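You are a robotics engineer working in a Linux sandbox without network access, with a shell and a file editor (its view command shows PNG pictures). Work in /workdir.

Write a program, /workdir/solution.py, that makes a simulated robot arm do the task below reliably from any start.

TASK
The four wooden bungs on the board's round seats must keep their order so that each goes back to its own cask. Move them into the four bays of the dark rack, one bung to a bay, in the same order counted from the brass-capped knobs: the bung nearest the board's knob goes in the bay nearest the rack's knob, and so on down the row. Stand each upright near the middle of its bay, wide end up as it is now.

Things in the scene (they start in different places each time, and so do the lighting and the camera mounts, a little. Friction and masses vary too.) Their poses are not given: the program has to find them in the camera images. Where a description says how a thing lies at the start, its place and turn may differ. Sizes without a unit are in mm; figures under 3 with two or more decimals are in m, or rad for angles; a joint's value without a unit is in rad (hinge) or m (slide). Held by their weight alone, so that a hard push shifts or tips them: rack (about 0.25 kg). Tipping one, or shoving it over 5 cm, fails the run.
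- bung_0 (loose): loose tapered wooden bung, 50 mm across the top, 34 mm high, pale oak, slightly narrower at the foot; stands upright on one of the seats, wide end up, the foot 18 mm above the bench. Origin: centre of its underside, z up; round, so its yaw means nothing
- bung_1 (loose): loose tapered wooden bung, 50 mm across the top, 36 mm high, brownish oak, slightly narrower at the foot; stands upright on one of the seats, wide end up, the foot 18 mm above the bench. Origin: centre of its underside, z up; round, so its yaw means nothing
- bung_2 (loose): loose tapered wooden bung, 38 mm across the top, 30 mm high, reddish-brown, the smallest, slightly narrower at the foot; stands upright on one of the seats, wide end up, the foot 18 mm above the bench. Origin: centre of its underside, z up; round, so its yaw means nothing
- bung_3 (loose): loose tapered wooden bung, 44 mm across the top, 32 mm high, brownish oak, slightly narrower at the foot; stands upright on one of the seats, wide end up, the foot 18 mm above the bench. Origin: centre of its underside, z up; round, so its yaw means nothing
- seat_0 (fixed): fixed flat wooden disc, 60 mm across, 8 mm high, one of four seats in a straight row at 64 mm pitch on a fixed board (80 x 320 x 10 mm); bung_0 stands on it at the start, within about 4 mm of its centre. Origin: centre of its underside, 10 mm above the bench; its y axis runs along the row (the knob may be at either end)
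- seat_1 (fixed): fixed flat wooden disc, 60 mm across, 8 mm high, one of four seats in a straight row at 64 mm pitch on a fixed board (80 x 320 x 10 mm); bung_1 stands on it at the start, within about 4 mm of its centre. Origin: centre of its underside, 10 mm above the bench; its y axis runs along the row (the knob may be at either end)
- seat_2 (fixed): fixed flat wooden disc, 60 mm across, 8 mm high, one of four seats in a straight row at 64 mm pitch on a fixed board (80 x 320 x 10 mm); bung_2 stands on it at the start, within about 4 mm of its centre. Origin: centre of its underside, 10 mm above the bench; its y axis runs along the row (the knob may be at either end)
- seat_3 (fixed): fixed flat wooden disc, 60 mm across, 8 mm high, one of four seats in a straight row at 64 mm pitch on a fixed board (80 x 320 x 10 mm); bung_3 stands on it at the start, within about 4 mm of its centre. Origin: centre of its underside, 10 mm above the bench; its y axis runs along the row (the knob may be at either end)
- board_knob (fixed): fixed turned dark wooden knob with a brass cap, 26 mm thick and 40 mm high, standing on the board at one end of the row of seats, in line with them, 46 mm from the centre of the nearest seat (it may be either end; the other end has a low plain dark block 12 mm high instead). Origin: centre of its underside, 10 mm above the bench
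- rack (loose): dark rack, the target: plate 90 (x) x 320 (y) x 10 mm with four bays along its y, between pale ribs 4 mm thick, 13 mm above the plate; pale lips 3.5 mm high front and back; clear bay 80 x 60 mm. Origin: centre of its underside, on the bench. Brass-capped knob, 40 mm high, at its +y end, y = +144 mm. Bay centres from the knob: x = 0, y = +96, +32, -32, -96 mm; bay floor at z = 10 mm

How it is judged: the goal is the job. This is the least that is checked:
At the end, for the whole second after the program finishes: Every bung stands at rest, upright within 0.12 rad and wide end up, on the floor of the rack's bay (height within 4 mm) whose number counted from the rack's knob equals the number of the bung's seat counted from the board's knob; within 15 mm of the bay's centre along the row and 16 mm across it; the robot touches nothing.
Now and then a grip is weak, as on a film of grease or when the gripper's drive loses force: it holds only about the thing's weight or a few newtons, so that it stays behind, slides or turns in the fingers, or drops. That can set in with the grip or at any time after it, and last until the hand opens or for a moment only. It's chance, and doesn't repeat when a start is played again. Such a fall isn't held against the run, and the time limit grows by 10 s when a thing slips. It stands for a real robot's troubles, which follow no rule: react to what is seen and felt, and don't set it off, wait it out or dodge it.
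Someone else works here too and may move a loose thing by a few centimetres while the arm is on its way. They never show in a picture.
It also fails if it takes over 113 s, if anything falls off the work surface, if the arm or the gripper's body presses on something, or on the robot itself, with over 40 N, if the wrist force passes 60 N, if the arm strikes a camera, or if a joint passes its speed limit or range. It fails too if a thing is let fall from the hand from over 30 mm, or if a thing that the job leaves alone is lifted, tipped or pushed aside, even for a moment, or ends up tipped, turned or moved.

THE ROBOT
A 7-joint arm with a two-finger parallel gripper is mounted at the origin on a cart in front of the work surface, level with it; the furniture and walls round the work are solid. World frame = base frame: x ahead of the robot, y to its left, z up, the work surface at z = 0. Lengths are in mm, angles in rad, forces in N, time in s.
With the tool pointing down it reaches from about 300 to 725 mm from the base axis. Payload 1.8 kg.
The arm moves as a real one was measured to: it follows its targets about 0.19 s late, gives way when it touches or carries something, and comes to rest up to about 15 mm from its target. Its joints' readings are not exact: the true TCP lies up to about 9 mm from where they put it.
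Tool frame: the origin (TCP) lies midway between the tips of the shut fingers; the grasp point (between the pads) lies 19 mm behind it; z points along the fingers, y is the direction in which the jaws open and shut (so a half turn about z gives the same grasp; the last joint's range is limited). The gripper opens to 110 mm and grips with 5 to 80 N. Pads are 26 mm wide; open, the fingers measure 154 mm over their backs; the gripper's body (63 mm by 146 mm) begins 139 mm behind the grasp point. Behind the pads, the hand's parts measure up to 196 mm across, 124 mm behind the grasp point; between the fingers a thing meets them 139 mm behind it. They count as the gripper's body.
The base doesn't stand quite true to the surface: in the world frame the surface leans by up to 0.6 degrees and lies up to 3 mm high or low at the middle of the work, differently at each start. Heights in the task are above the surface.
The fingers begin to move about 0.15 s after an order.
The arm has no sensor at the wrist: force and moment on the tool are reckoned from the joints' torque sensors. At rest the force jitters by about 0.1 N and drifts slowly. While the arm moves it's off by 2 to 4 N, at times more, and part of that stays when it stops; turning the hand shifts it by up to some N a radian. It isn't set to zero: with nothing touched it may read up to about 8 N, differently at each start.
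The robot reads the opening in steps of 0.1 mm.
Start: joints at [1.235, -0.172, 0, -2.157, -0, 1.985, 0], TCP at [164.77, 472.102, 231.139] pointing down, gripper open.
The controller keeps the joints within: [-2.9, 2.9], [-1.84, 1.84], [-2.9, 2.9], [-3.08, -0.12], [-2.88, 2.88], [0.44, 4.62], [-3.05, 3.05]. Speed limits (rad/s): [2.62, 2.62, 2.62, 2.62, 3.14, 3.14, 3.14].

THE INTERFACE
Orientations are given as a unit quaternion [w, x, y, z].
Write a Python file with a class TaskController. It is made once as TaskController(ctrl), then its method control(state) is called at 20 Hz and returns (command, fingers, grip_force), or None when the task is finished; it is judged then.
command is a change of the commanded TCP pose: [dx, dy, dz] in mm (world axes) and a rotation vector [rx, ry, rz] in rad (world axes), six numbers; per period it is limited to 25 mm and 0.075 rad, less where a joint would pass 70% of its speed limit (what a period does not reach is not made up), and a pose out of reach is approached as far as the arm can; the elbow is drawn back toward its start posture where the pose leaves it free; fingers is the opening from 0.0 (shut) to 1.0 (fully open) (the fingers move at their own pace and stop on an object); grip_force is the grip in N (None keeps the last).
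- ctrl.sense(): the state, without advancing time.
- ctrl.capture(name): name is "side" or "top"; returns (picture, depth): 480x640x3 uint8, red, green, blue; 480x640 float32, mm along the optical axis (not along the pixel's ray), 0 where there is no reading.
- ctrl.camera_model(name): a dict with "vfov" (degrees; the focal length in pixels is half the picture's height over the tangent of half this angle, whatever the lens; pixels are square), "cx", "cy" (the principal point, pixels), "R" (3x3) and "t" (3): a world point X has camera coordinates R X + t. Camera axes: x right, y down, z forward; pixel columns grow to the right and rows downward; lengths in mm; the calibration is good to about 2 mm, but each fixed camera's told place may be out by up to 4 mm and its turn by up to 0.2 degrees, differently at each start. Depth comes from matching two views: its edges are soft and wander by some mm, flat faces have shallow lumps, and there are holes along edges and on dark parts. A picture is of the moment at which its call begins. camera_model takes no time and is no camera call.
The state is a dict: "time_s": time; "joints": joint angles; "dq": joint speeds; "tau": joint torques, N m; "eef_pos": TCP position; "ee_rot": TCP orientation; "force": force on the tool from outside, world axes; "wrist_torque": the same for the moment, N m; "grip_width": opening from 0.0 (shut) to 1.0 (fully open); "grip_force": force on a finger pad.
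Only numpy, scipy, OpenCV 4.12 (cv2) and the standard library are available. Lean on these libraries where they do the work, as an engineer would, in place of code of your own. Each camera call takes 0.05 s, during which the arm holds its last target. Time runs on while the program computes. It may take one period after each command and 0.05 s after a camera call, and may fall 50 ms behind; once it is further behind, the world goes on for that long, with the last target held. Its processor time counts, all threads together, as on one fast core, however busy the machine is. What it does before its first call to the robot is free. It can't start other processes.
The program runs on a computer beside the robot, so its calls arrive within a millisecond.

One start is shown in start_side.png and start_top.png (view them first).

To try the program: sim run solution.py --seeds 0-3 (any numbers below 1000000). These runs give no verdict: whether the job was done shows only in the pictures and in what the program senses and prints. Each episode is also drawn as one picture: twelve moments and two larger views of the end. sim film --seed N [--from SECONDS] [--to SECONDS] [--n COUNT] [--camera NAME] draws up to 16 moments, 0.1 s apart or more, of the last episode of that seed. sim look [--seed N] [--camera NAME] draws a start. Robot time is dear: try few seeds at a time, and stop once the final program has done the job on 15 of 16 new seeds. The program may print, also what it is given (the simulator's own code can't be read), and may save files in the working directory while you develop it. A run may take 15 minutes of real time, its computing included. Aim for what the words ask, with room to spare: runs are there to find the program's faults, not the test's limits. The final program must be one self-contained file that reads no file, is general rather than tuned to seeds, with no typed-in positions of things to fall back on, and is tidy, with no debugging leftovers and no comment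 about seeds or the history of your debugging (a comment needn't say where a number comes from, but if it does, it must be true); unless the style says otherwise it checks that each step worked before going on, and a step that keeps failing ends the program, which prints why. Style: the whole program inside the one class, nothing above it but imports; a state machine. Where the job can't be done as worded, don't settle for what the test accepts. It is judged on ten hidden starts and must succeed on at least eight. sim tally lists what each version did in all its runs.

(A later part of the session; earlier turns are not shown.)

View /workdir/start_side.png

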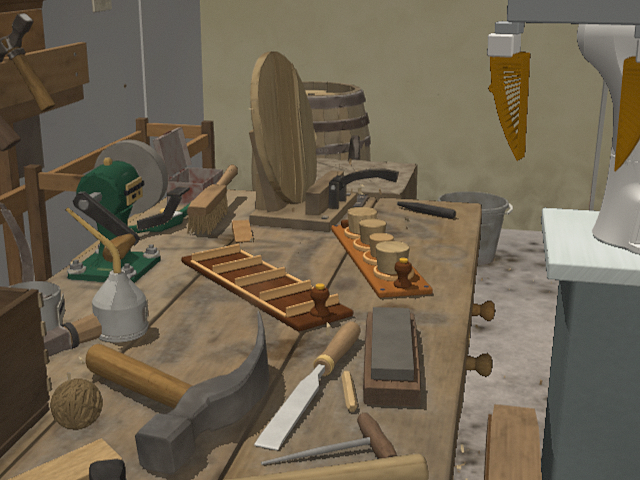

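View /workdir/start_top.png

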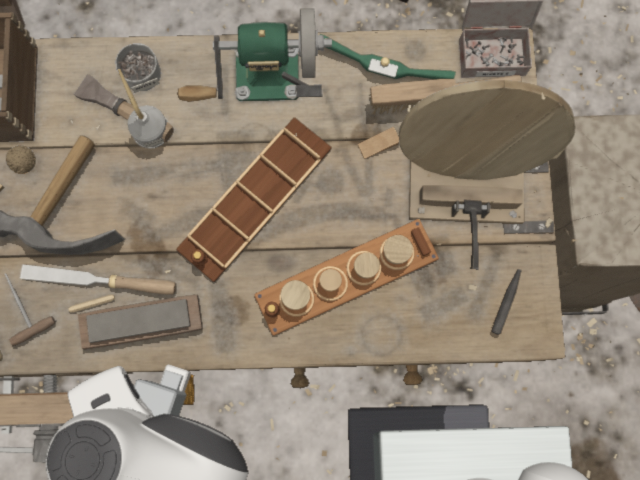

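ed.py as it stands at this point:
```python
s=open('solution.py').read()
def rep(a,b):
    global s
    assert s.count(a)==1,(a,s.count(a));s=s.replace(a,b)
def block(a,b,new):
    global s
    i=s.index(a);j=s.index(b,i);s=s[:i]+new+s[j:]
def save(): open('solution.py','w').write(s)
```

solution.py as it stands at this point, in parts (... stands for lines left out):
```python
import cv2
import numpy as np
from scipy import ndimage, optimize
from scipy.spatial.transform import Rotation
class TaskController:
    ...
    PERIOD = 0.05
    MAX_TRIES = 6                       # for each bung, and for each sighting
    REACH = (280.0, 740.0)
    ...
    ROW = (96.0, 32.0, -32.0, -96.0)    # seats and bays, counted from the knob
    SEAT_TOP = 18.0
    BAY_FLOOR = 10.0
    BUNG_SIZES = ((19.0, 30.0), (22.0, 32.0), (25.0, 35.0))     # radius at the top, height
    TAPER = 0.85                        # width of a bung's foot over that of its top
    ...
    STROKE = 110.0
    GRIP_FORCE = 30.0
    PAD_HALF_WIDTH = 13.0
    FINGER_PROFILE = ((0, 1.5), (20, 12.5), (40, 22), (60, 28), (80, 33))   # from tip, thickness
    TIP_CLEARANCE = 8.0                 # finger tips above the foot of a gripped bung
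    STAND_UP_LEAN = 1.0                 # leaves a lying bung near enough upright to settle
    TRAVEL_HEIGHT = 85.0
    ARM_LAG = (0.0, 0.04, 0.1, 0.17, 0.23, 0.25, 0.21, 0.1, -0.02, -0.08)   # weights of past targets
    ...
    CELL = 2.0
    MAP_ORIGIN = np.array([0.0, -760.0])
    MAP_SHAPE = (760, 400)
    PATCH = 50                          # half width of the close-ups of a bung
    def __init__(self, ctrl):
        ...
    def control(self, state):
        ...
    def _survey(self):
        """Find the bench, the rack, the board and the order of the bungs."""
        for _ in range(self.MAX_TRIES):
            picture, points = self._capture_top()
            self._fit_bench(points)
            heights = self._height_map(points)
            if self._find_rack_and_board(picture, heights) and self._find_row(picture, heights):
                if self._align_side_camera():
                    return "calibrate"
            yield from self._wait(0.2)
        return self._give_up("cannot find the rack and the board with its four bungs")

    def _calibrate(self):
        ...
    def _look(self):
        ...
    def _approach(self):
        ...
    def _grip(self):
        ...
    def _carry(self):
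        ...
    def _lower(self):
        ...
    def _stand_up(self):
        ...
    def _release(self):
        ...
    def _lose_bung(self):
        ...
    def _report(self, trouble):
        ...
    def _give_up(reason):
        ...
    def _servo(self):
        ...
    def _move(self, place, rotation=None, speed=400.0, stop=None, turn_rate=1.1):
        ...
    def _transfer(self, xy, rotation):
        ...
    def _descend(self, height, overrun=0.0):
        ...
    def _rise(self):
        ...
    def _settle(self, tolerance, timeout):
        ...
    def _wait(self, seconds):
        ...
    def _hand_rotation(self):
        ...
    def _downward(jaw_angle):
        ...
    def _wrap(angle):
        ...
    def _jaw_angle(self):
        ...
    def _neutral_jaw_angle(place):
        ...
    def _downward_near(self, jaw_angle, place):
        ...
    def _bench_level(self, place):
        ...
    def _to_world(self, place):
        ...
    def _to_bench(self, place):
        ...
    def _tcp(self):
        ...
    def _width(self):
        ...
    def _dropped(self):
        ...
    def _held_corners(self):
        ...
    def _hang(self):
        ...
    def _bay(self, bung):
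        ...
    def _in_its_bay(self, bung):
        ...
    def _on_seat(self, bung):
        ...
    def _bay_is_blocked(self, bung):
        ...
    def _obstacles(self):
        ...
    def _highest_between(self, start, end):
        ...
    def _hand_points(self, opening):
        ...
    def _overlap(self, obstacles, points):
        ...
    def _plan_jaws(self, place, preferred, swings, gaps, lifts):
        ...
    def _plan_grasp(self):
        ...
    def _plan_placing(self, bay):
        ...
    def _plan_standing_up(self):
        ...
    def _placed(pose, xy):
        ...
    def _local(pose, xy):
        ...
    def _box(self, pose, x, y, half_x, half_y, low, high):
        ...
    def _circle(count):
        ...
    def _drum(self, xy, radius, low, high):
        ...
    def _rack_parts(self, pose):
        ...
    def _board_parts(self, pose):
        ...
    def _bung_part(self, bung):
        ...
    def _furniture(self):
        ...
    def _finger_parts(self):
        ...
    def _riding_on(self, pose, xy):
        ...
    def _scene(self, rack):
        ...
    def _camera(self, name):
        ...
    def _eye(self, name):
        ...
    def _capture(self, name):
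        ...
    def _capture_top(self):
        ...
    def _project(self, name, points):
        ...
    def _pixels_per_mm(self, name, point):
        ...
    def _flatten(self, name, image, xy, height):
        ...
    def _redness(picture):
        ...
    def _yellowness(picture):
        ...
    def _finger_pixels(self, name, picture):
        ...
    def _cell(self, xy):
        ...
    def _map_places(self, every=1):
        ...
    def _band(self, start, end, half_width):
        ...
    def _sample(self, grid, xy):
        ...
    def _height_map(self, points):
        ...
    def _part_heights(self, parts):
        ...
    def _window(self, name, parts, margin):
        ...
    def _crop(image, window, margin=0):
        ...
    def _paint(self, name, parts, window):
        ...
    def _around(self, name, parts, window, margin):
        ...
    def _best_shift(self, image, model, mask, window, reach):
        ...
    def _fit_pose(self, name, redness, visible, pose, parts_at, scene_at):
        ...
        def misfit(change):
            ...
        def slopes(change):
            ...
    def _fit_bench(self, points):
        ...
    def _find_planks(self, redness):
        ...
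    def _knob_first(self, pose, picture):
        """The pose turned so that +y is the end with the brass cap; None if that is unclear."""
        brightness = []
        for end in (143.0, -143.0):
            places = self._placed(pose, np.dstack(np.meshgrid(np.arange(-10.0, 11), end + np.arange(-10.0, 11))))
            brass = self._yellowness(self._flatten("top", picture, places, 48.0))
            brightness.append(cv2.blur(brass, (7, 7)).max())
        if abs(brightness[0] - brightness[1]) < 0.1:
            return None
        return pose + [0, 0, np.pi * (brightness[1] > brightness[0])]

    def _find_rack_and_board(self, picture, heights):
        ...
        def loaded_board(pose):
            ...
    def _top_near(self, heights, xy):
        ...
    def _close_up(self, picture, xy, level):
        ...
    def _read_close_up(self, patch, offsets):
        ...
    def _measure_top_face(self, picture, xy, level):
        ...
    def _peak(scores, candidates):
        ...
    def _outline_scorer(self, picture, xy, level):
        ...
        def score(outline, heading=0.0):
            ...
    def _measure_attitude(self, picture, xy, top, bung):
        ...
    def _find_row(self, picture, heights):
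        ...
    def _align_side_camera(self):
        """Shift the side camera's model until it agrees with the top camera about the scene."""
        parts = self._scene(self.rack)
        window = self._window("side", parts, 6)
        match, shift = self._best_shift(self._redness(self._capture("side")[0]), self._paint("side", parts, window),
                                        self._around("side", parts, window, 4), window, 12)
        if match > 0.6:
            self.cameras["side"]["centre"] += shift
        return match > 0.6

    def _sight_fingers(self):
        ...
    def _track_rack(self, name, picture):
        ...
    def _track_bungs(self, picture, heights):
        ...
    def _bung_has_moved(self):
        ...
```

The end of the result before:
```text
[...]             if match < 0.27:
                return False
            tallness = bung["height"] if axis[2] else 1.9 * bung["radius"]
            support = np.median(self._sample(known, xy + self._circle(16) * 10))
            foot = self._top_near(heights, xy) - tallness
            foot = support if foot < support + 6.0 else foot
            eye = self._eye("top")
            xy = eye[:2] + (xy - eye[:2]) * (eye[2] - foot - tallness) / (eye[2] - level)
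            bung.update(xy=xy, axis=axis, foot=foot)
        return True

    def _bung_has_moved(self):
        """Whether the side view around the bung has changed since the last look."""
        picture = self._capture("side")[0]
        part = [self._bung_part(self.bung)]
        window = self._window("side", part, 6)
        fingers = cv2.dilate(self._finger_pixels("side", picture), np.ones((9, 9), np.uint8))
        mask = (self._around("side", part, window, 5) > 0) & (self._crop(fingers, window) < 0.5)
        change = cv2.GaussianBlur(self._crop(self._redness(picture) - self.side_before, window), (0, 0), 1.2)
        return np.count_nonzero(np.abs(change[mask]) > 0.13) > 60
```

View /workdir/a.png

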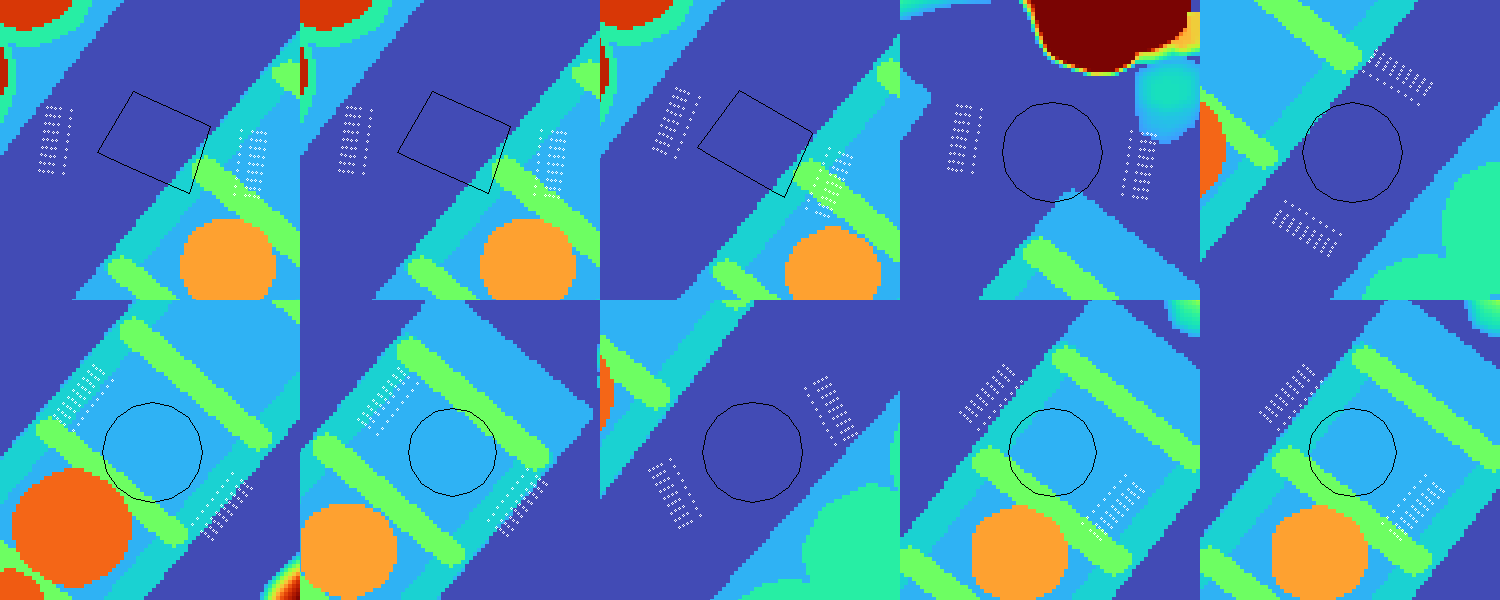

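```bash
cd /workdir; python3 - <<'E'
from ed import *
rep('''        if match > 0.6:
            self.cameras["side"]["centre"] += shift
        return match > 0.6
''','''        if match < 0.5:
            return False
        self.cameras["side"]["centre"] += shift
        return True
''')
rep('''            if self._find_rack_and_board(picture, heights) and self._find_row(picture, heights):
                if self._align_side_camera():
                    return "calibrate"
''','''            if (self._find_rack_and_board(picture, heights) and self._find_row(picture, heights)
                    and self._align_side_camera()):
                return "calibrate"
''')
ed=__import__('ed');ed.s=ed.s.replace("brightness","brassiness");save()
E
sim run solution.py --seeds 100-107 | grep -v drawn; cat > mont.py <<'E'
import cv2,glob,sys,numpy as np,os
o=[]
for s in range(int(sys.argv[1]),int(sys.argv[2])+1):
    im=cv2.imread(max(glob.glob('pics/film_*_%d.png'%s),key=os.path.getmtime))[675:]
    a=np.vstack([im[85:350,140:440],im[185:320,740:1040]]);a=cv2.resize(a,None,fx=1.6,fy=1.6,interpolation=cv2.INTER_CUBIC)
    cv2.putText(a,str(s),(5,25),0,.8,(255,255,255),2);o.append(a)
o+=[o[0]*0]*(-len(o)%4);cv2.imwrite('a.png',np.vstack([np.hstack(o[i:i+4]) for i in range(0,len(o),4)]))
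E
python3 mont.py 100 107
```

View /workdir/a.png

```text
seed 100: ran (64.56 s, 2.51 s of it while the program computed)
  peaks (forces smoothed over 0.04 s; joint_speed as a share of its limit): {'wrist_N': 6.65, 'joint_speed': 0.65}
  printed:
    All four bungs stand upright in their bays.
seed 101: ran (62.95 s, 2.65 s of it while the program computed)
  peaks (forces smoothed over 0.04 s; joint_speed as a share of its limit): {'wrist_N': 8.73, 'joint_speed': 0.68}
  printed:
    All four bungs stand upright in their bays.
seed 102: ran (72.69 s, 3.04 s of it while the program computed)
  peaks (forces smoothed over 0.04 s; joint_speed as a share of its limit): {'wrist_N': 6.95, 'joint_speed': 0.67}; upsets: ['rack was moved 26 mm at 2.0 s']
  printed:
    28.5 s: bung 1 did not meet the bay's floor where expected
    All four bungs stand upright in their bays.
seed 103: ran (64.5 s, 2.55 s of it while the program computed)
  peaks (forces smoothed over 0.04 s; joint_speed as a share of its limit): {'wrist_N': 6.49, 'joint_speed': 0.54}; upsets: ['rack was moved 18 mm at 1.7 s']
  printed:
    39.9 s: bung 2 is gripped too weakly
    All four bungs stand upright in their bays.
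seed 104: ran (62.21 s, 2.56 s of it while the program computed)
  peaks (forces smoothed over 0.04 s; joint_speed as a share of its limit): {'wrist_N': 7.95, 'joint_speed': 0.54}
  printed:
    All four bungs stand upright in their bays.
seed 105: ran (60.36 s, 2.56 s of it while the program computed)
  peaks (forces smoothed over 0.04 s; joint_speed as a share of its limit): {'wrist_N': 8.43, 'joint_speed': 0.56}; upsets: ['rack was moved 29 mm at 2.1 s']
  printed:
    All four bungs stand upright in their bays.
seed 106: ran (61.76 s, 2.66 s of it while the program computed)
  peaks (forces smoothed over 0.04 s; joint_speed as a share of its limit): {'wrist_N': 7.4, 'joint_speed': 0.59}
  printed:
    All four bungs stand upright in their bays.
seed 107: ran (60.73 s, 2.63 s of it while the program computed)
  peaks (forces smoothed over 0.04 s; joint_speed as a share of its limit): {'wrist_N': 7.8, 'joint_speed': 0.55}
  printed:
    All four bungs stand upright in their bays.
8 run
```

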